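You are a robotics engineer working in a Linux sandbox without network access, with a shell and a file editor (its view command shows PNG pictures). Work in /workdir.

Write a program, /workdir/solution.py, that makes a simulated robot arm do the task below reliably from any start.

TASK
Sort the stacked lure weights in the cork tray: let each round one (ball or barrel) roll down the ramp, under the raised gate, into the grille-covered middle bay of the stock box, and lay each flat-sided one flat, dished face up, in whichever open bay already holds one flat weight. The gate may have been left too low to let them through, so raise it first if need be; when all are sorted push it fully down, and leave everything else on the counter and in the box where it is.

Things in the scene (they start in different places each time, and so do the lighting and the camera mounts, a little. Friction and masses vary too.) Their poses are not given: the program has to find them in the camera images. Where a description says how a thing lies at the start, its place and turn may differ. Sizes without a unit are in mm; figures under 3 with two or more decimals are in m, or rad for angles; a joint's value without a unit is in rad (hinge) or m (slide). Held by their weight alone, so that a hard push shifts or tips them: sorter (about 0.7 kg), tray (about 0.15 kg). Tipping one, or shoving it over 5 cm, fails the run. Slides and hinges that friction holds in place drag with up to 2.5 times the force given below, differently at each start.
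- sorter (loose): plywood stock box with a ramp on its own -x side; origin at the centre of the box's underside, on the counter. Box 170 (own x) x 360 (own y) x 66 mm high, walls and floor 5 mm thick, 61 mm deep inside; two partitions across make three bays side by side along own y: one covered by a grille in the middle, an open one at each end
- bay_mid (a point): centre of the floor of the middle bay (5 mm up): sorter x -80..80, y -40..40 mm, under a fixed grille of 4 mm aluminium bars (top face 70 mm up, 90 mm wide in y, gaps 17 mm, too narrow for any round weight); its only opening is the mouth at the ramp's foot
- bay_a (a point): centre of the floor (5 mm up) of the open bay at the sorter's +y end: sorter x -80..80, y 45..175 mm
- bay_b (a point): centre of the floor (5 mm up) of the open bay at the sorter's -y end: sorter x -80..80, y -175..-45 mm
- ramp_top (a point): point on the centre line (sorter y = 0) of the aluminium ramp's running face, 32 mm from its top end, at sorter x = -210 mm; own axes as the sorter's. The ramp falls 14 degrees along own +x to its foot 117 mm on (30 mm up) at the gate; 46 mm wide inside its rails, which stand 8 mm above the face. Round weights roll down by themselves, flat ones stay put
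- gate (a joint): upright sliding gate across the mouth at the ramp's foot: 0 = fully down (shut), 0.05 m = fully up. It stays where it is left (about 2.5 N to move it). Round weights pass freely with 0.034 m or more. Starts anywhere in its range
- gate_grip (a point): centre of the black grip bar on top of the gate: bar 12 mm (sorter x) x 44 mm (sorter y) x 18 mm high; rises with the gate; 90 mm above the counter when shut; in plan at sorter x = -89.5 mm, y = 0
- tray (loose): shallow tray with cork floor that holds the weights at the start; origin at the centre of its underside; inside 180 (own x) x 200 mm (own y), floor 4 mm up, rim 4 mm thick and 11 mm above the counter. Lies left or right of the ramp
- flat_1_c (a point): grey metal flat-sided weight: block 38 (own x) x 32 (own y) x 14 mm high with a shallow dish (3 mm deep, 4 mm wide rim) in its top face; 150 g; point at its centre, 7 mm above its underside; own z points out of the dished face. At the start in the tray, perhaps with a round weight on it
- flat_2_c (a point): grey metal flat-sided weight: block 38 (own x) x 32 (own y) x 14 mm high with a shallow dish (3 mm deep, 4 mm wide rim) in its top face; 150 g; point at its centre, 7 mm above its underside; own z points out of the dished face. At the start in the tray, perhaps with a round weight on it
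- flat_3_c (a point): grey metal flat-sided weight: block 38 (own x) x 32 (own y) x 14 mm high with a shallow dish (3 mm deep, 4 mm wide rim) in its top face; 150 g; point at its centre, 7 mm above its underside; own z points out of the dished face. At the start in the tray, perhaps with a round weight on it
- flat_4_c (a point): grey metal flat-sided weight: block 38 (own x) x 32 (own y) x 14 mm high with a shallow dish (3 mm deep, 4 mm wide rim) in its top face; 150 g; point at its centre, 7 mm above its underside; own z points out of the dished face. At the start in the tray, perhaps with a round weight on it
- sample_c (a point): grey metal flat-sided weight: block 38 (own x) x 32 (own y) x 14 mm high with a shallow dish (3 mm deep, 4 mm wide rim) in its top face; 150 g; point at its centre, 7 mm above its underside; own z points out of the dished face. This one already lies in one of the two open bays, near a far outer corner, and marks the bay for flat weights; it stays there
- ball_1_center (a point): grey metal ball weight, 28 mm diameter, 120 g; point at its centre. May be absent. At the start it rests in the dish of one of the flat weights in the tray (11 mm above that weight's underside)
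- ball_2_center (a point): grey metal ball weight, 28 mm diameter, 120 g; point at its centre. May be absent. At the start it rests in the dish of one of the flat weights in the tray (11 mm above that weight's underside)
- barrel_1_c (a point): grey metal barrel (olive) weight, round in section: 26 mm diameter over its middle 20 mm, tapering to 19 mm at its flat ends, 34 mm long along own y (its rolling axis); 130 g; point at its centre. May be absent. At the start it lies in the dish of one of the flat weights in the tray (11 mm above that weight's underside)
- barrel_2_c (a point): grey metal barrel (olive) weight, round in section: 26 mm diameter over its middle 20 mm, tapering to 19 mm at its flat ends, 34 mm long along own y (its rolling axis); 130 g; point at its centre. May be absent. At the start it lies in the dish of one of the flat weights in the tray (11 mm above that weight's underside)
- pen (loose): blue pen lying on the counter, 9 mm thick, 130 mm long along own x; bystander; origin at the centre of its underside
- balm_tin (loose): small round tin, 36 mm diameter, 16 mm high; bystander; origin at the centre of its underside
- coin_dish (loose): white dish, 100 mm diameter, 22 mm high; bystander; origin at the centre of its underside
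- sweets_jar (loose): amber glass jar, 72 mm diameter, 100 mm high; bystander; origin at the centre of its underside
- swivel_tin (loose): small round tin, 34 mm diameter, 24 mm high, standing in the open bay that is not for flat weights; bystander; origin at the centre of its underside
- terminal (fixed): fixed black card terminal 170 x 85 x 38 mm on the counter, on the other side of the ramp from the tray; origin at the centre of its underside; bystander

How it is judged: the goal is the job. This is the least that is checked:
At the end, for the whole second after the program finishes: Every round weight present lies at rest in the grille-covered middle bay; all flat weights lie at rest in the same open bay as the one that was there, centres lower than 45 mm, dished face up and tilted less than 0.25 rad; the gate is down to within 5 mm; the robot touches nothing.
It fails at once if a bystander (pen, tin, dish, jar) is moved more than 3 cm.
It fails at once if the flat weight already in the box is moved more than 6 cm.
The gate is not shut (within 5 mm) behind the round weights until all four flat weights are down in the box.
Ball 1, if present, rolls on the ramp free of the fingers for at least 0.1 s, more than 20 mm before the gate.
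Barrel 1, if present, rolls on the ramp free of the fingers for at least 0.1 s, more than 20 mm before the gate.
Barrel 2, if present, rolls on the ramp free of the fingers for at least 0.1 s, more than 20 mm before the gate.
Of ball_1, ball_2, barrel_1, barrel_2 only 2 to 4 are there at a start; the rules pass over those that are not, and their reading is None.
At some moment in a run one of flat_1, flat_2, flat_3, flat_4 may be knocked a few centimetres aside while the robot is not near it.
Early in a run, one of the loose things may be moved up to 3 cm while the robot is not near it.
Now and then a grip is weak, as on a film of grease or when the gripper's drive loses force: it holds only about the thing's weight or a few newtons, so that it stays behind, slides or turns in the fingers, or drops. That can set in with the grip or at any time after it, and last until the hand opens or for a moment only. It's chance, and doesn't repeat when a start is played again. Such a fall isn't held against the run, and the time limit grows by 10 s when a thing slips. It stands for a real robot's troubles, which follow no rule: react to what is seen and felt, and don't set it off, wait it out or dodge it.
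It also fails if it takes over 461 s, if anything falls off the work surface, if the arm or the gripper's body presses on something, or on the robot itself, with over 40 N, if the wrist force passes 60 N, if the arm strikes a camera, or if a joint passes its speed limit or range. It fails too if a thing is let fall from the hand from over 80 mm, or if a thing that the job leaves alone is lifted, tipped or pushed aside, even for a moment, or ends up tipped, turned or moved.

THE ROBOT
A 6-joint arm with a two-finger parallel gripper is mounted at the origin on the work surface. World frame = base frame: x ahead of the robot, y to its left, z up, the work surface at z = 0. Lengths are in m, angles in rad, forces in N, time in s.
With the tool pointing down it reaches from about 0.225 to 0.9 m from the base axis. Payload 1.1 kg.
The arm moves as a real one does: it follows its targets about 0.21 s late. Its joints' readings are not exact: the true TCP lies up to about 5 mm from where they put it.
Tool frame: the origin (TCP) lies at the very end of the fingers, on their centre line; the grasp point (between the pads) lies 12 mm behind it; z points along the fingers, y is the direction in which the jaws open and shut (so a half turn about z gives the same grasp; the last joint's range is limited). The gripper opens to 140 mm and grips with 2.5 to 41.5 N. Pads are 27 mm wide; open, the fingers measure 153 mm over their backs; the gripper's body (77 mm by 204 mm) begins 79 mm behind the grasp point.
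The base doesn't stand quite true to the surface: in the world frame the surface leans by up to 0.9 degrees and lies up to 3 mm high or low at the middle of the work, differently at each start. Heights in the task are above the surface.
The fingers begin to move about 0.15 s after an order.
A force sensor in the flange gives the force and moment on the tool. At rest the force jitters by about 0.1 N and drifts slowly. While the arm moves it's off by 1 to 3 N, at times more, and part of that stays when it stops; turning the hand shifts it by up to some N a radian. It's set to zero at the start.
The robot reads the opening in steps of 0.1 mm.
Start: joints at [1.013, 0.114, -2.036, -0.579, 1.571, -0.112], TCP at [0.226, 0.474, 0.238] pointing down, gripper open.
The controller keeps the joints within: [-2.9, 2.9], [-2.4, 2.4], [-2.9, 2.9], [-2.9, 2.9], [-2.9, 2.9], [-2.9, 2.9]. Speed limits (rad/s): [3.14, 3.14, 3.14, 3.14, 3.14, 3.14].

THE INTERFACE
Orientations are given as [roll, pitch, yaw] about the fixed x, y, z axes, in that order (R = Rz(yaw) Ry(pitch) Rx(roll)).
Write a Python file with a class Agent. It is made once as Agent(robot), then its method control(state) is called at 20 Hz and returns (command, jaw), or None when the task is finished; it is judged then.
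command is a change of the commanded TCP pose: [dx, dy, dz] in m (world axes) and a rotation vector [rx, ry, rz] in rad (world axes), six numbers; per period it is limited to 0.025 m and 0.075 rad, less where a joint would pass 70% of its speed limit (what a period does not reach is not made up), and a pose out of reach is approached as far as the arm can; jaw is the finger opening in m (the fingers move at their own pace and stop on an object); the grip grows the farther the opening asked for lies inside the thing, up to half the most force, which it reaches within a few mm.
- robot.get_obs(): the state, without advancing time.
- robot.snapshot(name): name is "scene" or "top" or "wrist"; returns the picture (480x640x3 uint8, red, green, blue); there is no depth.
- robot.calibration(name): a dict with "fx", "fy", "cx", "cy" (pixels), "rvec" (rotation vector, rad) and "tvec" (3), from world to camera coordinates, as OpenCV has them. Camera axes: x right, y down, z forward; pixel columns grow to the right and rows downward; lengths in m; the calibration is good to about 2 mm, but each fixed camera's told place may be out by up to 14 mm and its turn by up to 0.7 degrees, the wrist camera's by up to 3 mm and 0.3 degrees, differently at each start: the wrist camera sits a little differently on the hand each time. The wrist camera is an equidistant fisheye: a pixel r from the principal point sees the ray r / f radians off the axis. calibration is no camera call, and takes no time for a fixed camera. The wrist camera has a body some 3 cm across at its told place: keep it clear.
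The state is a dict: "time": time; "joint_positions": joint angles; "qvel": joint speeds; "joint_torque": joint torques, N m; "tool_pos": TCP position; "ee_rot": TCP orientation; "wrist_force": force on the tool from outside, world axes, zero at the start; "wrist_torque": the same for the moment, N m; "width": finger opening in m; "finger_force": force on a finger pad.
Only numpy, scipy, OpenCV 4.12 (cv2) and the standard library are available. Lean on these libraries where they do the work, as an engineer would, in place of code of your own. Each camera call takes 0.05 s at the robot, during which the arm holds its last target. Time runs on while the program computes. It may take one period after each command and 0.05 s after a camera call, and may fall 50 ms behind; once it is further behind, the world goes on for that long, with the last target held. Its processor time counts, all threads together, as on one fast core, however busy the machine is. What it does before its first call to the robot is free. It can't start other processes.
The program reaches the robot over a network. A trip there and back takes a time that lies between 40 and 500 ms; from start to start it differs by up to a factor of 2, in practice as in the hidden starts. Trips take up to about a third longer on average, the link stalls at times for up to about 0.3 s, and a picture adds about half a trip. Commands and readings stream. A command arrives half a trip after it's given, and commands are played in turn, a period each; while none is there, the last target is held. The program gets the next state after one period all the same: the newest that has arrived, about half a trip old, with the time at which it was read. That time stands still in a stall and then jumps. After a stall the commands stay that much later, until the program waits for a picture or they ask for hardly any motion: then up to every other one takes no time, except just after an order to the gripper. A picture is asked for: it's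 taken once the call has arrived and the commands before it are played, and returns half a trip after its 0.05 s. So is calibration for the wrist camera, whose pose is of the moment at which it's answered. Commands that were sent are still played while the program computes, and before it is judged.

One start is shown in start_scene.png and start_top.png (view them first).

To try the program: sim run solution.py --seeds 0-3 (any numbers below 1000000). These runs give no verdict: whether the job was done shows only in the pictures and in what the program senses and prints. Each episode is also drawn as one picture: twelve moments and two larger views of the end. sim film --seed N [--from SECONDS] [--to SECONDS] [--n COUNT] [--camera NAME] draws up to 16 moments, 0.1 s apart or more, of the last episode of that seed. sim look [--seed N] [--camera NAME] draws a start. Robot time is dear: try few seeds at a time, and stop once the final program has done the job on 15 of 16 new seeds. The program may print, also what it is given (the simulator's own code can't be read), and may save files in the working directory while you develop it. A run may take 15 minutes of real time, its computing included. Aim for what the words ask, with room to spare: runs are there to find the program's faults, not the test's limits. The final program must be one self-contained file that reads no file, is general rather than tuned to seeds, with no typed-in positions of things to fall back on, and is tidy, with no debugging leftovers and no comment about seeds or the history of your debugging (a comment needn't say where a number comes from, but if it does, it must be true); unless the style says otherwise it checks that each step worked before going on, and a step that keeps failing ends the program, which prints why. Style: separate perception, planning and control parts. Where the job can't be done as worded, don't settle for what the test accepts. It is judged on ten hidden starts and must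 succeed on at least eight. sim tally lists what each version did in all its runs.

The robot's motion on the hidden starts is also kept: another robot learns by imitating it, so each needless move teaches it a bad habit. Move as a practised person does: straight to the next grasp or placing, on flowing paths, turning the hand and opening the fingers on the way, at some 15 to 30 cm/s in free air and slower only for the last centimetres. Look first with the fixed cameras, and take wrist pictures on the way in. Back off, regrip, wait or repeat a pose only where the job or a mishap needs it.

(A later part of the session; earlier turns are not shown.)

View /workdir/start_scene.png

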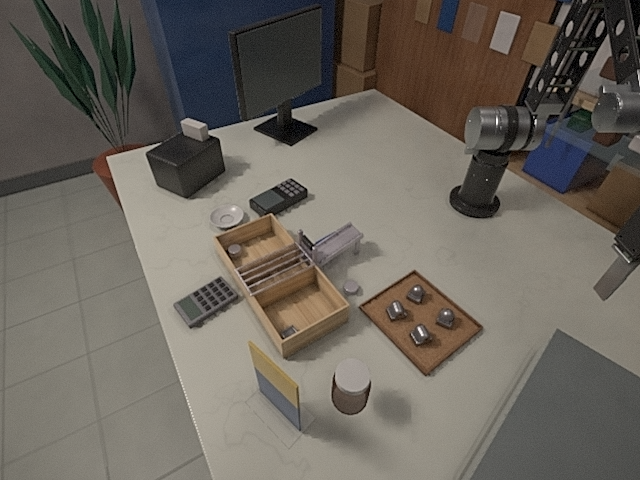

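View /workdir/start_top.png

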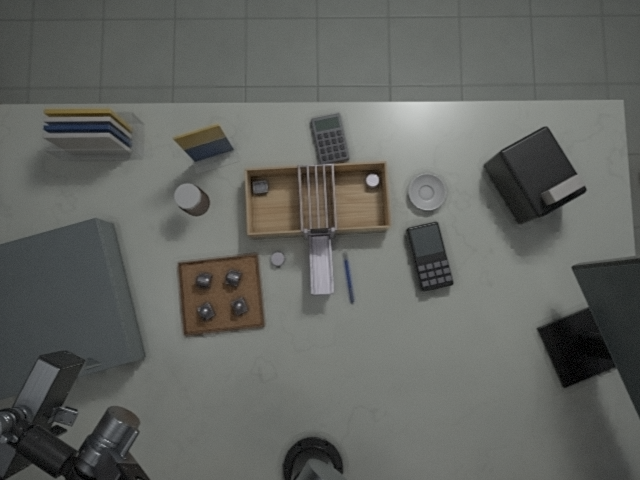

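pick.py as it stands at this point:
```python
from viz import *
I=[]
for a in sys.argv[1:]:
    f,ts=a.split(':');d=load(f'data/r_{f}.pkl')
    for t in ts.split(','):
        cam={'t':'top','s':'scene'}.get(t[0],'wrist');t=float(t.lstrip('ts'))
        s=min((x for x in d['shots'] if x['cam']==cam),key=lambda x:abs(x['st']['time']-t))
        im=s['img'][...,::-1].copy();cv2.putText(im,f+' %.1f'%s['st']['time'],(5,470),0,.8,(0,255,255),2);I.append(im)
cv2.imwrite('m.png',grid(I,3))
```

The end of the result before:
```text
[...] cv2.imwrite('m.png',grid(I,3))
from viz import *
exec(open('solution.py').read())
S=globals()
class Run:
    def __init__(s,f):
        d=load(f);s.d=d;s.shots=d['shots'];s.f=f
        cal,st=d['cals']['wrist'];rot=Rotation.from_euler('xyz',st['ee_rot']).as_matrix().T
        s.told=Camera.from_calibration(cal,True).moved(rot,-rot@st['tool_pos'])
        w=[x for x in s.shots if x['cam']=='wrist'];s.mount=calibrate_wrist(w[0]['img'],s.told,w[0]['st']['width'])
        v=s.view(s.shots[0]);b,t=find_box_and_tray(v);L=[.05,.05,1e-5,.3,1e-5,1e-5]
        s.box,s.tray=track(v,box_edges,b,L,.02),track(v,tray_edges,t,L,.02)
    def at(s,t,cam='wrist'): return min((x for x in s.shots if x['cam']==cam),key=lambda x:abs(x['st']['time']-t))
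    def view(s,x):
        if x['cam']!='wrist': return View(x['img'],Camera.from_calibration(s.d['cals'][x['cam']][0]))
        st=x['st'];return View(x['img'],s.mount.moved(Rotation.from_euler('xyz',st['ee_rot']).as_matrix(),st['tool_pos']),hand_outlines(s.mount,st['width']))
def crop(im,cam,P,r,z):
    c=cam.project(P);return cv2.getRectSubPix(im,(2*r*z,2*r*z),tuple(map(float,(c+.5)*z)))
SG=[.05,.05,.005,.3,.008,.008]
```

```bash
cd /workdir && sed -n 160,640p src/b_perc.py
```

```bash
cd /workdir && python3 pick.py 0146214:11,t13.6,17.5 0197013:18.5,t21.6,49.6; cat viz.py; tail -80 o.txt
```

View /workdir/m.png

```text
    """Correct the wrist camera's pose in the tool frame from where it sees the fingers."""
    view, edges = View(image, camera), finger_edges(opening)

    def corrected(change):
        return replace(camera, position=camera.position + change[:3],
                       rot=cv2.Rodrigues(change[3:])[0] @ camera.rot)

    def project(change, points):
        return corrected(change).project(points)

    grid = np.arange(-4.5, 4.6, 0.5) * MM
    change = search_edges(view, edges, project, np.zeros(6), [grid] * 3 + [[0]] * 3, 24, full=3.0)
    change, support = fit_edges(view, edges, project, change, np.zeros(6),
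                                np.repeat([2 * MM, 0.003], 3), (3, 2, 2))
    if support < 0.4:
        raise JobError("the wrist camera does not show the fingers where they should be")
    return corrected(change)


def hand_outlines(camera, opening):
    """Outlines of the fingers, their carriages and the gripper's body in the wrist picture."""
    finger = [(x, y, z) for z, half, back in ((1.5, 14, 8), (-45, 14.5, 10), (-92, 16, 13))
              for x in (-half, half) for y in (-1.5, back)]
    carriage = [(x, y, z) for x in (-17, 17) for y in (0, 42) for z in (-89, -105)]
    outlines = []
    for part, side in itertools.product((finger, carriage), (1, -1)):
        points = (np.array(part) * MM + (0, opening / 2, 0)) * (1, side, 1)
        outlines.append(cv2.convexHull(np.float32(camera.project(points)))[:, 0])
    body = camera.project([(23 * MM, y, -110 * MM) for y in np.linspace(-0.12, 0.12, 15)])
    return outlines + [np.vstack([body, (body[-1, 0], 600), (body[0, 0], 600)])]


# ----------------------------------------------------------------------------------------
# Perception: box, tray and gate
# ----------------------------------------------------------------------------------------

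LEVEL = (0.05, 0.05, 1e-5, 0.3, 1e-5, 1e-5)          # how far a fit may stray, from the top
OBLIQUE = (0.05, 0.05, 0.02, 0.3, 0.01, 0.01)        # and from the scene camera
BEARINGS = circle(1.0, count=20)[:, :2]


def part_of(a, b, start=0.03, stop=0.97):
    return a + start * (b - a), a + stop * (b - a)


def silhouette(half, height, eye):
    """The upper or lower edge of each side of a block, whichever outlines it from `eye`."""
    segments = []
    for a, b in sides(rectangle(half)):
        lift = 0 * UP if np.cross(b - a, UP) @ (eye - a) > 0 else height * UP
        segments.append(part_of(a + lift, b + lift))
    return segments


def tray_edges(eye, bars):
    return Edges(4 * MM, warm=silhouette(TRAY_HALF, TRAY_RIM, eye))


def box_edges(eye, bars):
    """The box's outline, the inner edges of its rim and, if asked for, the grille's bars."""
    end_a, near, end_b, far = silhouette(BOX_HALF, BOX_HEIGHT, eye)
    warm, light = [end_a, end_b, far, part_of(*near, 0, 0.36), part_of(*near, 0.64, 1)], []
    for side in (1, -1):
        rim = sides(rectangle(BAY_HALF, BOX_HEIGHT, (0, side * BAY_Y)))
        light += [part_of(b, a) for a, b in rim if max(abs(a[1]), abs(b[1])) > BAY_Y]
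    if bars:
        for y, s in itertools.product(GRILLE_BARS[1:-1], (1, -1)):
            warm.append([(x * s, y + s * 2.3 * MM, GRILLE_TOP) for x in (-0.07, 0.07)])
    return Edges(5 * MM, warm, light)


def track(view, model, frame, sigma, span=0.045):
    """Find the box or the tray near `frame`; None if its edges are not there.

    It is taken to be where it was unless a search within `span` finds a clearly better place.
    """
    def project(params, points):
        return view.camera.project(Frame(params).to_world(points))

    def edges(params, bars=False):
        return model(Frame(params).to_local(view.camera.position), bars and view.camera.fisheye)

    scale, params = view.camera.scale_at(frame.origin), frame.params
    for reach, count in ((span, 23), (span / 6, 11)):
        shifts = np.linspace(-reach, reach, count)
        grids = [shifts, shifts, [0], np.linspace(-3 * reach, 3 * reach, 11), [0], [0]]
        params = search_edges(view, edges(params), project, params, grids,
                              int(1.8 * reach * scale) + 5, max(1.2, reach * scale / count))
    params, _ = fit_edges(view, edges(params), project, params, frame.params, sigma, (6, 4))
    (stayed, stayed_support), (moved, moved_support) = (
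        fit_edges(view, edges(start, True), project, start, frame.params, sigma)
        for start in (frame.params, params))
    if max(stayed_support, moved_support) < 0.35:
        return None
    return Frame(moved if moved_support > stayed_support + 0.03 else stayed)


def find_box_and_tray(view):
    """Both frames from the top picture: the warm rectangles of their sizes."""
    cell = 5 * MM
    x, y = np.meshgrid(np.arange(0.1, 0.95, cell), np.arange(-0.65, 0.65, cell))
    frames = []
    for model, half, height, turn in ((box_edges, BOX_HALF, BOX_HEIGHT, 0.8),
                                      (tray_edges, TRAY_HALF, TRAY_RIM, 1.55)):
        points = np.stack([x, y, np.full_like(x, height)], -1)
        warm = np.float32(sample(view.chroma, view.camera.project(points)) > 0.1)
        for box in frames:
            warm[(np.abs(box.to_local(points)[..., :2]) < BOX_HALF + 0.01).all(-1)] = 0
        best_score, best = 0.4, None
        for yaw in np.arange(-turn, turn, 0.07):
            kernel = np.zeros((91, 91), np.float32)
            for grow, value in ((0.015, -0.5), (0, 1)):
                corners = (rectangle(half + grow) @ turn_z(yaw).T)[:, :2] / cell + 45
                cv2.fillConvexPoly(kernel, np.int32(corners * 16), value, shift=4)
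            score = cv2.filter2D(warm, -1, kernel / kernel[kernel > 0].sum())
            at = np.unravel_index(score.argmax(), score.shape)
            if score[at] > best_score:
                best_score, best = score[at], Frame([x[at], y[at], 0, yaw, 0, 0])
        frames.append(best and track(view, model, best, LEVEL, 0.025))
        if frames[-1] is None:
            raise JobError("the top camera does not show the box and the tray")
    return frames


def measure_gate(view, box):
    """How far the gate is raised: the height at which its grip bar stands out most.

    Only the bar's upper part looks dark; its flanks mirror what is around them.
    """
    rounding = 2.5 * MM
    scale = view.camera.scale_at(box.to_world(GATE_GRIP))
    corners = cuboid(GATE_BAR_HALF - rounding - 3.5 * MM * UP) + GATE_GRIP + 3.5 * MM * UP
    slack = np.array(list(itertools.product((-1, -0.5, 0, 0.5, 1), repeat=2)))
    lifts, scores = np.arange(-3 * MM, GATE_TRAVEL + 3 * MM, MM), []
    for lift in lifts:
        pixels = view.camera.project(box.to_world(corners + lift * UP))
        grown = (pixels[:, None] + rounding * scale * BEARINGS[::2]).reshape(-1, 2)
        points, out = outline_points(grown, 60)
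        points = points + max(0.7, MM * scale) * slack[:, None]
        inner, outer = (sample(view.light, points + s * out) for s in (-1.2, 1.2))
        contrast = np.clip(np.log((outer + 0.1) / (inner + 0.1)), -0.2, 0.4)
        contrast *= sample(view.clear, points, cv2.INTER_NEAREST)
        scores.append((contrast.mean(1) * (1 - 0.08 * (slack ** 2).sum(1))).max())
    return float(np.clip(lifts[gaussian_filter1d(scores, 1).argmax()], 0, GATE_TRAVEL))


def ramp_profile(view, box):
    """Places along the ramp's centre line, and the light there."""
    x = np.arange(RAMP_END_X + 8 * MM, RAMP_FOOT_X - 8 * MM, 2 * MM)
    lines = [np.c_[x, np.full_like(x, y), ramp_height(x) + 10 * MM] for y in (-7 * MM, 0, 7 * MM)]
    light = sample(view.light, view.camera.project(box.to_world(lines))).mean(0)
    return x, gaussian_filter1d(np.log(light + 0.1), 2)


# ----------------------------------------------------------------------------------------
# Perception: weights on cork or wood
# ----------------------------------------------------------------------------------------

TRAY_KINDS = ("flat", "flat+ball", "flat+barrel", "ball", "barrel")


def polygon_sides(corners):
    """Outward normals and offsets of a level face's outline in the picture."""
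    along = np.concatenate([corners[1:], corners[:1]]) - corners
    normals = along[:, ::-1] * (-1, 1) / np.hypot(along[:, :1], along[:, 1:])
    return normals, (normals * corners).sum(1)


def round_sides(camera, thing):
    """Outward normals and offsets of a round weight's outline in the picture."""
    pixels = camera.project(thing.surface())
    axis = pixels[40] - pixels[20] if thing.kind == "barrel" else np.array([1.0, 0.0])
    axis = axis / np.hypot(*axis)
    normals = BEARINGS @ [axis, (-axis[1], axis[0])]
    return normals, (pixels @ normals.T).max(0)


def nudged(thing, step):
    """A thing moved by x and y in mm and a turn of about 1 mm at its rim; then its rider."""
    centre, yaw = thing.centre + MM * np.array([step[0], step[1], 0]), thing.yaw + step[2] / 20
    rider = thing.rider
    if rider:
        room = np.array([7, 4]) * MM
        offset = (rider.centre - thing.centre) @ turn_z(thing.yaw)
        offset[:2] = np.clip(offset[:2] + MM * step[3:5], -room, room)
        rider = Thing(rider.kind, centre + turn_z(yaw) @ offset, yaw)
    return Thing(thing.kind, centre, yaw, rider)


class Patch:
    """The pixels around some grey things on a floor, to be explained by drawing models.

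    Greyness is 0 on cork or wood and 1 on a level metal face. Upright faces mirror the
    floor and read low; a round weight fades from its top to about half at its outline.
    """

    def __init__(self, camera, frame, floor, pixels, greyness, stride):
        self.camera, self.frame, self.floor = camera, frame, floor
        self.pixels, self.greyness = np.float32(pixels.T), np.float32(greyness)
        self.scale = camera.scale_at(frame.to_world(camera.on_plane(pixels.mean(0), frame, floor + 0.014)))
        self.pixel_area = (stride / self.scale) ** 2

    def outside(self, normals, offsets):
        """How far each pixel lies outside a convex outline."""
        return (np.float32(normals) @ self.pixels - np.float32(offsets)[:, None]).max(0)

    def draw(self, thing, canvas):
        if thing.kind in RADIUS:
            normals, offsets = round_sides(self.camera, thing)
            radius = RADIUS[thing.kind]
            middle, crown = self.camera.project([thing.centre, thing.centre + 0.3 * radius * UP])
            core = self.outside(normals, offsets + normals @ (crown - middle)) / (radius * self.scale)
            shade = 0.58 + 0.38 * np.clip(-0.2 - 2.2 * core, 0, 1)
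        else:
            top, bottom = np.split(self.camera.project(thing.surface()), 2)
            normals, offsets = polygon_sides(top)
            flanks = self.outside(normals, np.maximum(offsets, (bottom @ normals.T).max(0))) < 0
            canvas = np.where(flanks, np.maximum(canvas, np.minimum(self.greyness, 0.3)), canvas)
            shade = 1.0
        canvas = canvas + (shade - canvas) * (0.5 - 0.5 * np.tanh(self.outside(normals, offsets) / 1.3))
        return self.draw(thing.rider, canvas) if thing.rider else canvas

    def draw_all(self, things):
        canvas = np.zeros_like(self.greyness)
        for thing in things:
            canvas = self.draw(thing, canvas)
        return canvas

    def misfit(self, canvas):
        """The area that a drawing gets wrong."""
        return float(((canvas - self.greyness) ** 2).sum()) * self.pixel_area

    def mottle(self, thing):
        """How unevenly grey a flat weight's top is: a round one on it mirrors the floor."""
        depth = -self.outside(*polygon_sides(self.camera.project(thing.top_face())))
        inside = self.greyness[depth > max(2.5 * MM * self.scale, 2.5)]
        return 1 - np.percentile(inside, 6) if len(inside) > 15 else 0.0

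    def doubt(self, thing):
        """Extra misfit for a bare flat weight with a mottled top, and less for an even one."""
        if thing.kind != "flat" or thing.rider or not self.camera.fisheye:
            return 0.0
        return np.interp(self.mottle(thing), (0.08, 0.22), (-60, 40)) * MM ** 2

    def refine(self, thing, canvas, rounds):
        """Levenberg-Marquardt fit of one thing, drawn over `canvas`: (cost, thing)."""
        count = 5 if thing.rider else 3
        drawn, damping = self.draw(thing, canvas), 0.02
        for _ in range(rounds):
            jacobian = np.stack([self.draw(nudged(thing, step), canvas) - drawn
                                 for step in 0.3 * np.eye(count)]) / 0.3
            normal = jacobian @ jacobian.T
            step = np.linalg.solve(normal + damping * (np.diag(np.diag(normal)) + np.eye(count)),
                                   jacobian @ (self.greyness - drawn))
            trial = nudged(thing, np.clip(1.4 * step, -6, 6))
            trial_drawn = self.draw(trial, canvas)
            if self.misfit(trial_drawn) < self.misfit(drawn):
                thing, drawn = trial, trial_drawn
            else:
                damping = 10 * damping + 0.3
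            if np.abs(step).max() < 0.1:
                break
        return self.misfit(drawn) + self.doubt(thing), thing

    def refine_each(self, things):
        things = list(things)
        for i, thing in enumerate(things):
            things[i] = self.refine(thing, self.draw_all(things[:i] + things[i + 1:]), 6)[1]
        return things

    def guesses(self, pixel, yaw, kinds):
        """Starting points for everything that a grey spot at a pixel might be."""
        for kind, _, rider in (k.partition("+") for k in kinds):
            height = half_height(kind)
            spot = self.camera.on_plane(pixel, self.frame, self.floor + (0.02 if rider else 1.6 * height))
            centre = self.frame.to_world([spot[0], spot[1], self.floor + height])
            for turn in ((0,) if kind == "ball" or kind in TINS else (0, np.pi / 2)):
                thing = Thing(kind, centre, yaw + turn)
                if rider:
                    above = DISH_FLOOR - height + RADIUS[rider]
                    thing.rider = Thing(rider, centre + above * UP, yaw + turn)
                yield thing

    def best_guess(self, canvas, left, kinds):
        """The single thing that best accounts for the unexplained pixels `left`."""
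        some = left[::1 + len(left) // 400]
        apart = np.linalg.norm(some[:, None] - some[None], axis=-1) / self.scale
        crowd = (apart < 16 * MM).sum(1) - 0.6 * ((apart > 24 * MM) & (apart < 34 * MM)).sum(1)
        near = left[np.linalg.norm(left - some[crowd.argmax()], axis=1) < 27 * MM * self.scale]
        outline = [self.camera.on_plane(p, self.frame, self.floor + 0.014)[:2] / MM
                   for p in cv2.convexHull(near)[:, 0]]
        yaw = self.frame.yaw + np.radians(cv2.minAreaRect(np.float32(outline))[2])
        fits = sorted((self.refine(g, canvas, 2) for g in self.guesses(near.mean(0), yaw, kinds)),
                      key=lambda fit: fit[0])
        return min((self.refine(thing, canvas, 7) for _, thing in fits[:3]), key=lambda fit: fit[0])

    def add_things(self, things, kinds):
        """Add things to a list for as long as they explain grey that is left over."""
        while len(things) < 7:
            canvas = self.draw_all(things)
            left = self.pixels.T[self.greyness - canvas > 0.55]
            if len(left) * self.pixel_area < 130 * MM ** 2:
                break
            cost, thing = self.best_guess(canvas, left, kinds)
            if cost - self.doubt(thing) > self.misfit(canvas) - 90 * MM ** 2:
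                break
            things = things + [thing]
        return self.refine_each(things) if len(things) > 1 else things

    def explain(self, kinds, known):
        """The things that account for the patch: the known ones if they still fit best."""
        def cost(things):
            return self.misfit(self.draw_all(things)) + sum(self.doubt(t) + 30 * MM ** 2 for t in things)

        options = []
        if known:
            things = self.refine_each(known)
            if (self.misfit(self.draw_all(things)) < len(things) * 40 * MM ** 2
                    and all(t.kind == "flat" and (self.mottle(t) > 0.15) == bool(t.rider) for t in things)):
                return self.rated(things)
            options.append(self.add_things(things, kinds))
        options.append(self.add_things([], kinds))
        return self.rated(min(options, key=cost))

    def rated(self, things):
        wrong = (self.draw_all(things) - self.greyness) ** 2
        for thing in things:
            own = self.draw_all([thing]) > 0.4
            thing.misfit = float(wrong[own].mean()) if own.any() else 1.0
        return things


def floor_chroma(view, region):
    return np.percentile(view.chroma[region], 70)


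def find_things(view, frame, floor, region, kinds, known=()):
    """The grey things on the floor of the tray or a bay.

    `region` masks the pixels that show that floor or things on it.
    """
    if region.sum() < 100:
        return []
    camera, warm = view.camera, floor_chroma(view, region)
    scale = camera.scale_at(frame.origin)
    grey = cv2.morphologyEx(np.uint8(region & (view.chroma < 0.45 * warm)), cv2.MORPH_OPEN, np.ones((3, 3)))
    count, labels, boxes, _ = cv2.connectedComponentsWithStats(grey)
    stride, pad, things = (2 if scale > 900 else 1), int(9 * MM * scale), []
    for label in range(1, count):
        left, top, width, height, size = boxes[label]
        if size < 150 * (MM * scale) ** 2:
            continue
        v, u = np.mgrid[max(top - pad, 0):min(top + height + pad, region.shape[0]):stride,
                        max(left - pad, 0):min(left + width + pad, region.shape[1]):stride]
        use = region[v, u] & np.isin(labels[v, u], (0, label))
        u, v = u[use], v[use]
        chroma = view.chroma[v, u]
        metal = min(np.percentile(chroma[grey[v, u] > 0], 30), 0.15 * warm)
        patch = Patch(camera, frame, floor, np.c_[u, v], np.clip((warm - chroma) / (warm - metal), 0, 1), stride)
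        own = np.uint8(labels == label)
        things += patch.explain(kinds, [t for t in known if share_in(own, camera, t) > 0.4])
    return things


def share_in(mask, camera, thing):
    """The share of a thing's picture that lies in a mask."""
    points = np.vstack([t.surface() if t.kind in RADIUS else t.top_face() for t in thing.with_rider()])
    outline, _ = outline_points(camera.project(points), 24)
    middle = outline.mean(0)
    rings = np.stack([middle + k * (outline - middle) for k in (0.95, 0.75, 0.4)])
    return float(sample(np.uint8(mask), rings, cv2.INTER_NEAREST).mean())


def tray_region(view, tray):
    return (view.area(tray.to_world(rectangle(TRAY_INSIDE + 2 * MM, TRAY_RIM))) & view.clear) > 0


def bay_region(view, box, half, y):
    """Pixels that look into a bay, past the grille's bars and the gate."""
    region = view.area(box.to_world(rectangle(half - MM, BOX_HEIGHT, (0, y)))) & view.clear
    gate_top = GATE_GRIP[2] + GATE_TRAVEL + GATE_BAR_HALF[2]
    blocks = [(GATE_HALF, (GATE_GRIP[0], 0), gate_top)]
    blocks += [((BOX_HALF[0], 3.2 * MM), (0, bar), GRILLE_TOP) for bar in GRILLE_BARS]
    for size, centre, top in blocks:
        corners = np.vstack([rectangle(size, z, centre) for z in (BOX_HEIGHT, top)])
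        region[view.area(box.to_world(corners)) > 0] = 0
    return region > 0


def dish_contrast(view, thing):
    """How plainly the dish's two short edges show on a flat weight's top."""
    steps, along = np.arange(-2.5, 2.1, 0.5) * MM, np.linspace(-9, 9, 13) * MM
    contrasts = []
    for end in (1, -1):
        x, y = np.meshgrid(end * (DISH_HALF[0] + steps), along)
        points = np.stack([x, y, np.full_like(x, FLAT_HALF[2])], -1) @ turn_z(thing.yaw).T + thing.centre
        profile = sample(view.light, view.camera.project(points)).mean(0)
        contrasts.append(np.ptp(profile) / (profile.mean() + 0.05))
    return max(contrasts)


# ----------------------------------------------------------------------------------------
# Perception: a weight that has fallen
# ----------------------------------------------------------------------------------------

def changed_spots(view, reference, frame):
    """Places, in a frame, where something of a weight's size differs between two top pictures."""
    now, before = (np.log(v.light + 0.1) for v in (view, reference))
    now = now - np.median(now - before)
    near = np.ones((3, 3))
    change = np.maximum(cv2.erode(before, near) - now, now - cv2.dilate(before, near)).clip(0, 0.5)
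    size = 8 * MM * view.camera.scale_at(frame.origin)
    blobs = cv2.GaussianBlur(change, (0, 0), size) - cv2.GaussianBlur(change, (0, 0), 3 * size)
    peaks = np.argwhere((blobs == maximum_filter(blobs, int(8 * size))) & (blobs > 0.04))
    return [(blobs[v, u], view.camera.on_plane((u, v), frame, 0.012)) for v, u in peaks]


class OutlineMatcher:
    """Finds a known shape by its edges alone, whatever ground it lies on."""
    BINS, BORDER = 12, 200

    def __init__(self, view, known):
        self.view = view
        usable = cv2.erode(view.clear, np.ones((5, 5)))
        for thing in known:
            usable[cv2.dilate(view.area(thing.surface()), np.ones((3, 3))) > 0] = 0
        slopes = []
        for channel, full in ((np.log(view.light + 0.15), 0.06), (view.chroma, 0.035)):
            channel = cv2.GaussianBlur(channel, (0, 0), 0.5) / full
            slopes.append((cv2.Sobel(channel, -1, 1, 0) + 1j * cv2.Sobel(channel, -1, 0, 1)) / 8 * usable)
        slope = np.where(np.abs(slopes[0]) > np.abs(slopes[1]), *slopes)
        self.slope, angle = np.float32(np.abs(slope)), np.float32(np.angle(slope))
        strength = np.minimum(self.slope, 1) * (self.slope > 0.7 * cv2.dilate(self.slope, np.ones((3, 3))))
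        self.maps = [np.pad(strength * np.maximum(np.cos(2 * angle - 2 * np.pi * k / self.BINS), 0) ** 3, self.BORDER)
                     for k in range(self.BINS)]

    def match(self, thing, span):
        """The best shift of a thing within `span`: (score, shifted thing).

        The score weighs in the worst supported side, so that long straight edges do not pass.
        """
        camera = self.view.camera
        points, normals = outline_points(camera.project(thing.surface()), 64)
        if thing.kind not in RADIUS:
            face = outline_points(camera.project(thing.top_face()), 48)
            points, normals = np.vstack([points, face[0]]), np.vstack([normals, face[1]])
        angles = np.arctan2(normals[:, 1], normals[:, 0])
        bins = np.round(angles / np.pi * self.BINS).astype(int) % self.BINS
        middle, ahead = camera.project([thing.centre, thing.centre + MM * turn_z(thing.yaw)[:, 0]])
        quarters = np.round((angles - np.arctan2(*(ahead - middle)[::-1])) / (np.pi / 2)).astype(int) % 4
        reach = min(int(span * camera.scale_at(thing.centre)), 100)
        points = np.int32(np.round(points.clip(-90, (730, 570)))) + self.BORDER
        sums = np.zeros((4, 2 * reach + 1, 2 * reach + 1), np.float32)
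        for (u, v), k, quarter in zip(points, bins, quarters):
            sums[quarter] += self.maps[k][v - reach:v + reach + 1, u - reach:u + reach + 1]
        worst = (sums / np.maximum(np.bincount(quarters, minlength=4), 1)[:, None, None]).min(0)
        score = cv2.GaussianBlur(np.float32(0.6 * sums.sum(0) / len(points) + 0.4 * worst), (0, 0), 0.6)
        v, u = np.unravel_index(score.argmax(), score.shape)
        centre = camera.on_plane(middle + (u - reach, v - reach), Frame(np.zeros(6)), thing.centre[2])
        return float(score[v, u]), Thing(thing.kind, centre, thing.yaw)

    def find(self, kind, surface, span):
        """Likely poses of a thing that lies within `span` of a point: (score, thing) each."""
        turns = [0.0] if kind == "ball" or kind in TINS else np.radians(np.arange(0, 180, 9))
        rough = sorted((self.match(Thing(kind, surface + half_height(kind) * UP, yaw), span) for yaw in turns),
                       key=lambda fit: -fit[0])
        return [self.match(replace(thing, yaw=thing.yaw + turn), 5 * MM)
                for _, thing in rough[:4] for turn in (-0.06, 0, 0.06)]

    def clutter(self, thing, radius):
        """Plan points of sharp edges around a thing that are not its own."""
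        camera = self.view.camera
        ring = self.view.area(circle(radius) + thing.centre)
        ring[cv2.dilate(self.view.area(thing.surface()), np.ones((11, 11))) > 0] = 0
        pixels = np.argwhere((ring > 0) & (self.slope > 1.5))[::3, ::-1]
        points = [camera.on_plane(p, Frame(np.zeros(6)), thing.centre[2])[:2] for p in pixels]
        cells, counts = np.unique(np.round(np.reshape(points, (-1, 2)) / 0.006), axis=0, return_counts=True)
        return cells[counts > 1] * 0.006


# ----------------------------------------------------------------------------------------
```

```text
import pickle,glob,time,sys
import numpy as np,cv2
np.set_printoptions(precision=2,suppress=True,linewidth=200)
Z=2
def canvas(img,z=Z): return cv2.resize(img[...,::-1],None,fx=z,fy=z,interpolation=cv2.INTER_CUBIC)
def line(im,cam,P,col=(0,255,0),closed=False,z=Z):
    P=np.asarray(P)
    if closed:P=np.vstack([P,P[:1]])
    Q=np.vstack([np.linspace(a,b,10) for a,b in zip(P[:-1],P[1:])])
    cv2.polylines(im,[np.int32(((cam.project(Q)+.5)*z-.5)*16)],False,col,1,cv2.LINE_AA,4)
def dots(im,px,col=(0,255,0),z=Z):
    for p in px: cv2.circle(im,tuple(np.int32(((p+.5)*z-.5)*16)),10,col,-1,cv2.LINE_AA,4)
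def thing(S,im,cam,t,z=Z):
    if t.kind in ('ball','barrel'):
        n,o=S['round_sides'](cam,t);P=np.array([np.linalg.solve(n[[i,(i+1)%len(n)]],o[[i,(i+1)%len(n)]]) for i in range(len(n))])
        cv2.polylines(im,[np.int32(((P+.5)*z-.5)*16)],True,(0,0,255) if t.kind=='ball' else (255,0,255),1,cv2.LINE_AA,4)
    else: line(im,cam,t.top_face(),(0,255,0) if t.kind=='flat' else (255,255,0),True,z)
    if t.rider: thing(S,im,cam,t.rider,z)
def grid(I,n):
    I=list(I)
    while len(I)%n: I.append(I[0]*0)
    return np.vstack([np.hstack(I[k:k+n]) for k in range(0,len(I),n)])
def desc(t): return f"{t.kind}{'+'+t.rider.kind if t.rider else ''} {t.centre*1000} yaw {np.degrees(t.yaw)%180:.1f} {'' if not t.rider else (t.rider.centre-t.centre)*1000} mis {getattr(t,'misfit',0):.0f} mot {getattr(t,'mottle',0):.2f}"

def load(f):
    d=dict(shots=[],log=[])
    with open(f,'rb') as h:
        while True:
            try: x=pickle.load(h)
            except EOFError: return d
            d['shots']+=x['shots'];d['log']+=x['log'];d['cals']=x['cals']
seed 4: ran (54.78 s, 2.59 s of it while the program computed)
  peaks (forces smoothed over 0.04 s; joint_speed as a share of its limit): {'wrist_N': 6.32, 'joint_speed': 0.23}
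  printed:
       0.0 s  gate 0.047
    data/r_0146214.pkl
       5.4 s  tray [ 458.7 -238.     2.2   46.3    0.    14.3] moved [ 6.5 -5.2  2.2 19.6]
       5.4 s  flat+ball 506 -277 m1 | flat 498 -193 m0 | flat 423 -277 m0 | flat+barrel 421 -201 m2
    INJECT 1 [454.4 -40.3 112.6 -80.8   0. ]
       9.0 s  the barrel slipped from the fingers
    MATCH 0.23962590098381042 Thing(kind='ball', centre=array([ 0.5, -0. ,  0. ]), yaw=0.06, rider=None, misfit=0.0) counter []
      13.6 s  strays [[471.8  -1.3  14.1]]
    MATCH 0.24951393902301788 Thing(kind='ball', centre=array([ 0.5, -0. ,  0. ]), yaw=0.06, rider=None, misfit=0.0) counter []
      17.5 s  the round weight is nowhere to be seen, so it is taken to have rolled in
      19.9 s  flat+ball 506 -277 m1 | flat 497 -193 m0 | flat 423 -277 m1 | flat 420 -201? m2
      27.7 s  ramp -0.02 0.01
      28.7 s  flat 506 -276 m0 | flat 498 -193 m0 | flat 423 -276 m0 | flat 420 -200 m0
      28.7 s  dish 0.44 clear 21.5
      32.8 s  bay [  43.2 -146.7] m0
      37.2 s  flat 506 -278 m0 | flat 497 -194 m0 | flat 422 -277? m0
      37.2 s  dish 0.88 clear 27.2
    INJECT 4 [575.  -64.5  99.8 -24.3   0. ]
      41.3 s  bay [ 55.7 -78.2] m0 | [  43.2 -146.7] m0 | [ -50.4 -143.4] m0
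      41.3 s  the flat slipped from the fingers
    MATCH 0.24670784175395966 Thing(kind='flat on its side', centre=array([0.5, 0. , 0. ]), yaw=np.float64(1.5107963267948965), rider=None, misfit=0.0) bay []
      46.3 s  strays [[470.   -2.1  14. ]
     [683.4  60.2  10.5]]
    MATCH 0.19032986462116241 Thing(kind='flat on its side', centre=array([ 0.5, -0.1,  0. ]), yaw=np.float64(2.9845130209103035), rider=None, misfit=0.0) counter []
    MATCH 0.44126805663108826 Thing(kind='flat on its end', centre=array([0.7, 0.1, 0.1]), yaw=np.float64(-0.06), rider=None, misfit=0.0) grille []
    Stopped: a flat weight is lost and cannot be found
seed 5: ran (81.89 s, 4.36 s of it while the program computed)
  peaks (forces smoothed over 0.04 s; joint_speed as a share of its limit): {'wrist_N': 6.87, 'joint_speed': 0.4}
  printed:
       0.0 s  gate 0.014000000000000002
    data/r_0197013.pkl
       6.0 s  gate 0.012
      11.2 s  gate now 0.039
      12.7 s  tray [442.4 177.6  -0.3 -13.3  13.6   2.5] moved [-4.1 -0.8  1.3 29.5]
      12.7 s  flat 488 216 m0 | flat+barrel 481 138 m1 | flat+ball 402 223 m1 | flat 406 140 m0
    INJECT 1 [461.4  65.8 105.4 -29.3   0. ]
      16.8 s  the ball slipped from the fingers
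    MATCH 0.2013692706823349 Thing(kind='barrel', centre=array([0.5, 0.1, 0. ]), yaw=np.float64(1.5707963267948966), rider=None, misfit=0.0) tray []
      21.6 s  strays []
      21.6 s  the round weight is nowhere to be seen, so it is taken to have rolled in
      25.8 s  flat 489 216 m0 | flat+barrel 481 138 m1 | flat 403 223 m0 | flat 407 139 m0
      33.0 s  ramp -0.07 0.12
      34.6 s  flat 488 217 m0 | flat 481 139 m0 | flat 402 223 m0 | flat 406 140 m0
      34.6 s  dish 0.23 clear 29.9
      39.0 s  bay [ 47.1 147.1] m1
      44.0 s  flat 487 217 m0 | flat 402 223 m0 | flat 405 140? m0
      44.0 s  dish 0.33 clear 29.1
    INJECT 4 [571.9 105.1  96.1  16.2   0. ]
      47.7 s  the flat slipped from the fingers
    MATCH 0.4508066475391388 Thing(kind='flat', centre=array([0.6, 0.1, 0. ]), yaw=np.float64(2.9845130209103035), rider=None, misfit=0.0) counter []
      49.6 s  found Thing(kind='flat', centre=array([0.6, 0.1, 0. ]), yaw=np.float64(2.9845130209103035), rider=None, misfit=0.0) counter
      49.6 s  dish 0.43 clear 2.3
      56.3 s  bay [670.4 -77.3  -4.4 -26.4  15.5   5.7] moved [ 2.4 -2.   0.4  1.9]
      56.3 s  bay [55.6 79.3] m0 | [ 46.9 147.1] m1
      61.0 s  flat 401 224 m0 | flat 423 100 m0
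      61.0 s  dish 0.30 clear 48.8
    INJECT 6 [613.7  13.9  96.9  23.5   0. ]
      65.7 s  bay [55.3 79.4] m0 | [17.2 79.1] m0 | [  2.2 111. ] m1 | [ 46.9 147.1] m1
      65.7 s  the flat slipped from the fingers
    MATCH 0.3406156599521637 Thing(kind='flat on its side', centre=array([0.6, 0. , 0. ]), yaw=np.float64(1.5707963267948966), rider=None, misfit=0.0) bay []
      71.5 s  strays [[ 734.3 -109.     7. ]
     [ 592.3  -78.6    8.2]]
    MATCH 0.3346022367477417 Thing(kind='flat on its end', centre=array([ 0.7, -0.1,  0.1]), yaw=np.float64(-0.06), rider=None, misfit=0.0) grille []
    MATCH 0.4496181905269623 Thing(kind='flat on its side', centre=array([ 0.6, -0.1,  0.1]), yaw=np.float64(0.0), rider=None, misfit=0.0) grille []
    Stopped: a flat weight is lost and cannot be found
seed 4 drawn, picture: /workdir/pics/film_19_4.png
seed 5 drawn, picture: /workdir/pics/film_19_5.png
2 run
```

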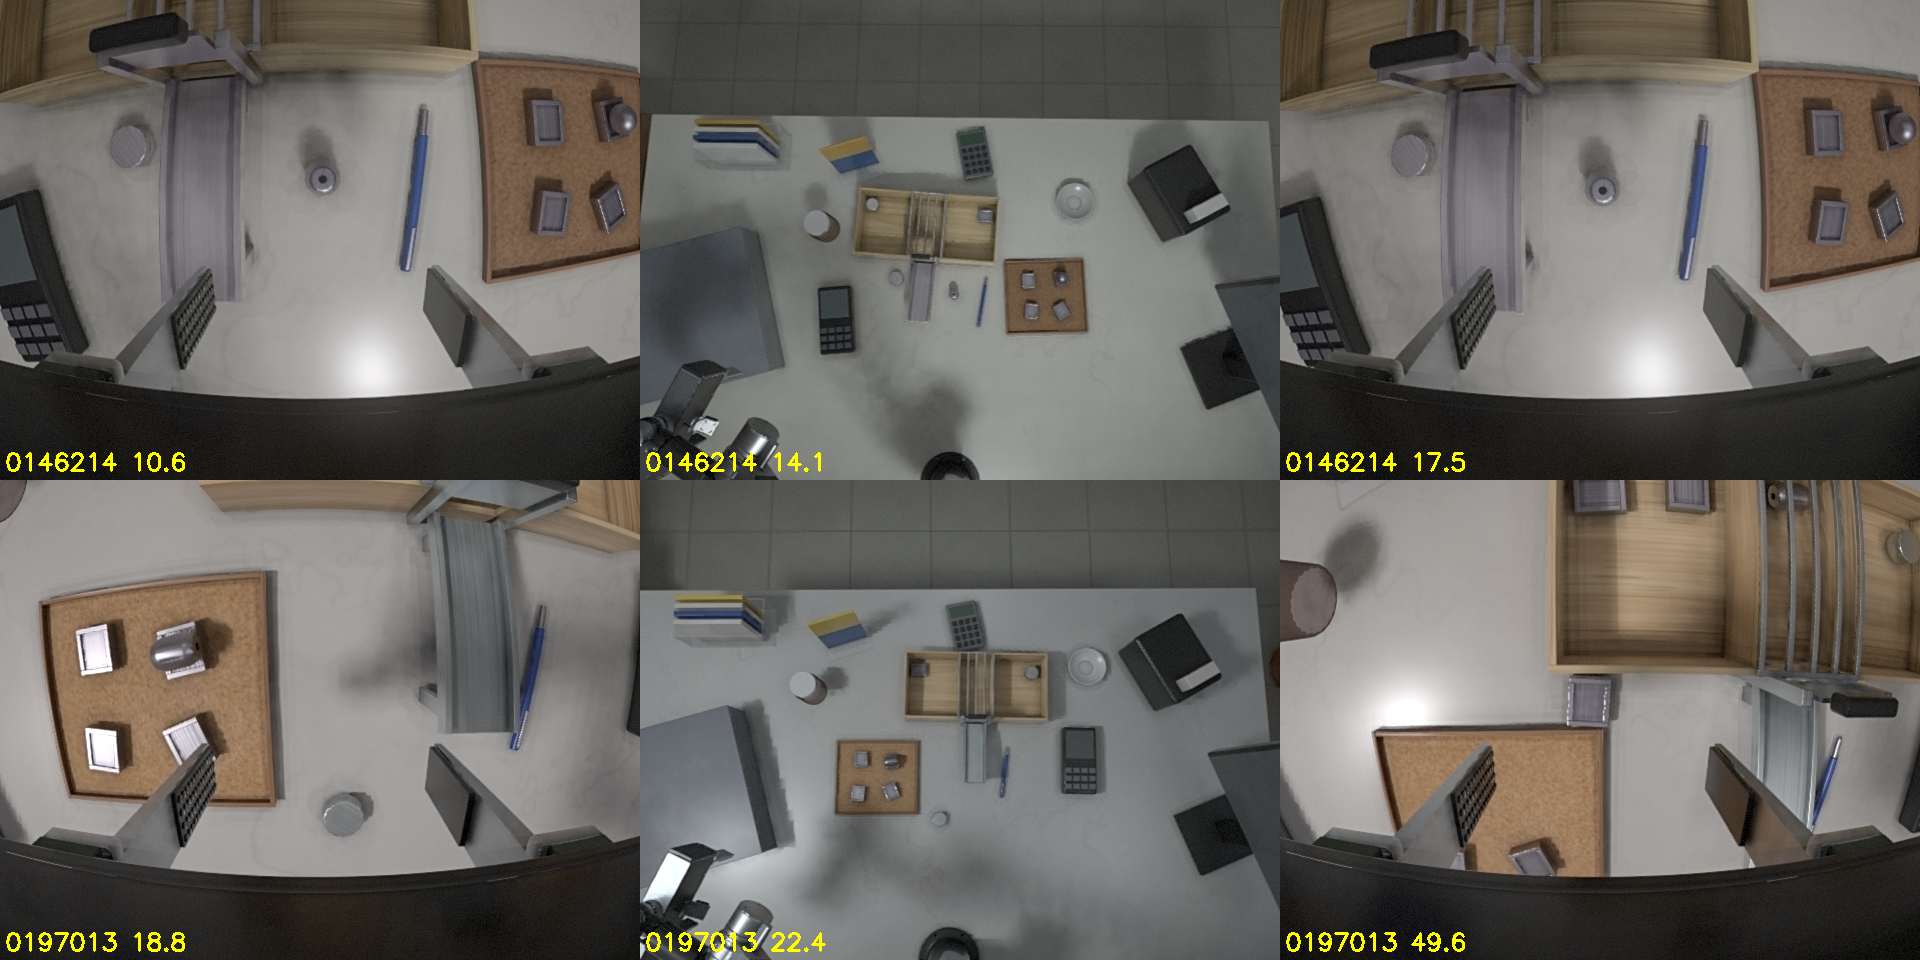

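```bash
cd /workdir && sim film --seed 5 --from 15.8 --to 18.8 --n 12 --camera top
```

```text
picture: /workdir/pics/part_2_5.png
```

View /workdir/pics/part_2_5.png

View /workdir/pics/film_19_5.png

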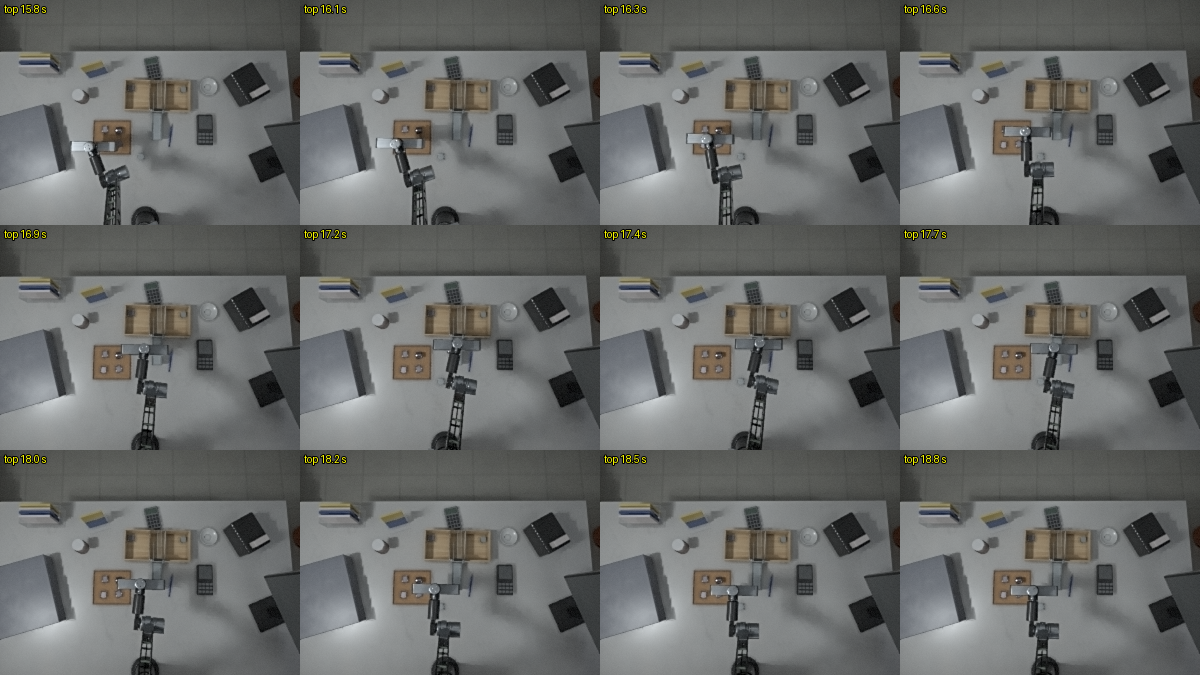

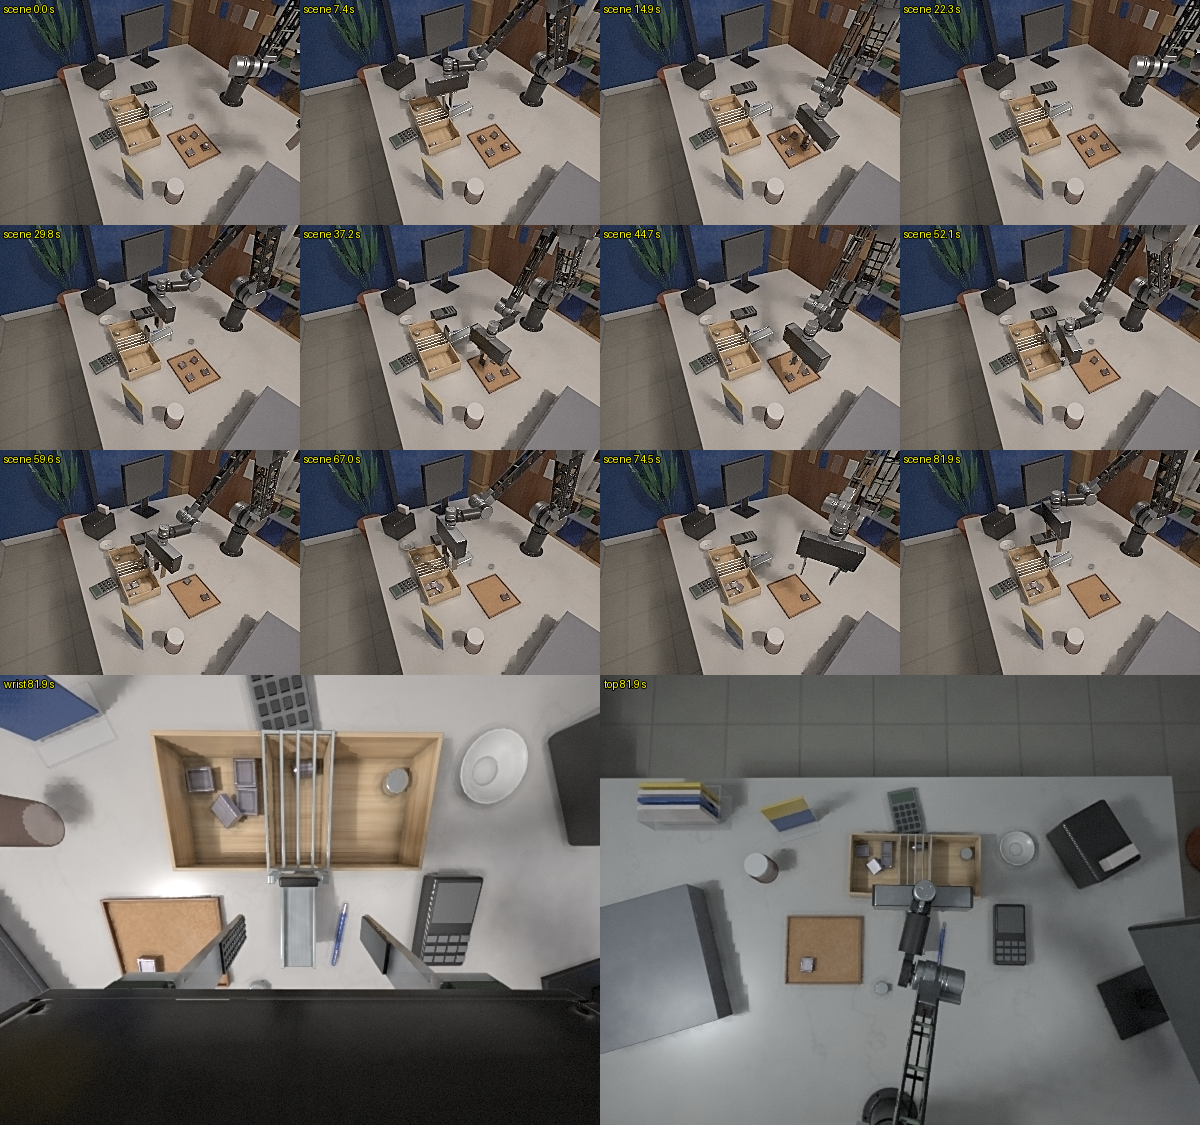

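```bash
cd /workdir && ls data data/v1; cat > t20.py <<'E'
exec(open('rp.py').read())
I=[]
for f in sorted(glob.glob('data/r_*.pkl')):
    r=Run(f);tops=[x for x in r.shots if x['cam']=='top'];box=r.box;out=[];row=[]
    for x in tops:
        v=r.view(x);box=track(v,box_edges,box,LEVEL) or box
        X,Y=np.meshgrid(np.arange(-.078,.08,.002),np.arange(-.04,.041,.002))
        P=box.to_world(np.stack([X,Y,X*0+.019],-1));px=v.camera.project(P)
        c=sample(v.chroma,px)
        Pb=box.to_world(np.stack([X,Y+.1,X*0+.005],-1))
        if not out: ref=c
        from scipy.ndimage import gaussian_filter
        a,b=gaussian_filter(c,2),gaussian_filter(ref,2)
        ch=1-a/np.maximum(b,.05);ch=ch-np.percentile(ch,30)
        out.append((round(x['st']['time']),int((ch>.3).sum()*4),int(np.clip(ch-.1,0,1).sum()*4)))
        row.append(cv2.resize(np.vstack([sample(v.image[...,::-1].copy(),px),cv2.cvtColor(np.uint8(np.clip(ch,0,1)*255),8)]),None,fx=3,fy=3))
    print(f,out)
    row=row[:6]
    while len(row)<6: row.append(row[0]*0)
    I+=row
cv2.imwrite('m.png',grid(I,6))
E
python3 t20.py
```

View /workdir/m.png

```text
data:
p0_21937.pkl
p0_264565.pkl
p1_21937.pkl
p1_264565.pkl
r_0053555.pkl
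r_0146214.pkl
r_0197013.pkl
r_0259248.pkl
r_0479422.pkl
v1

data/v1:
r_0053555.pkl
r_0084051.pkl
r_0146214.pkl
r_0197013.pkl
r_0287147.pkl
r_0478325.pkl
r_0479422.pkl
r_0598287.pkl
data/r_0053555.pkl [(0, 28, 15), (21, 1312, 760), (30, 2592, 1404), (40, 3276, 1851), (49, 4356, 2554)]
data/r_0146214.pkl [(0, 144, 62), (14, 148, 62), (28, 920, 486), (47, 880, 444)]
data/r_0197013.pkl [(1, 468, 265), (22, 700, 470), (34, 2004, 1167), (72, 1896, 1109)]
data/r_0259248.pkl [(0, 344, 176), (19, 1212, 652), (28, 2260, 1134)]
data/r_0479422.pkl [(0, 0, 0), (19, 688, 325), (28, 2084, 1170)]
```

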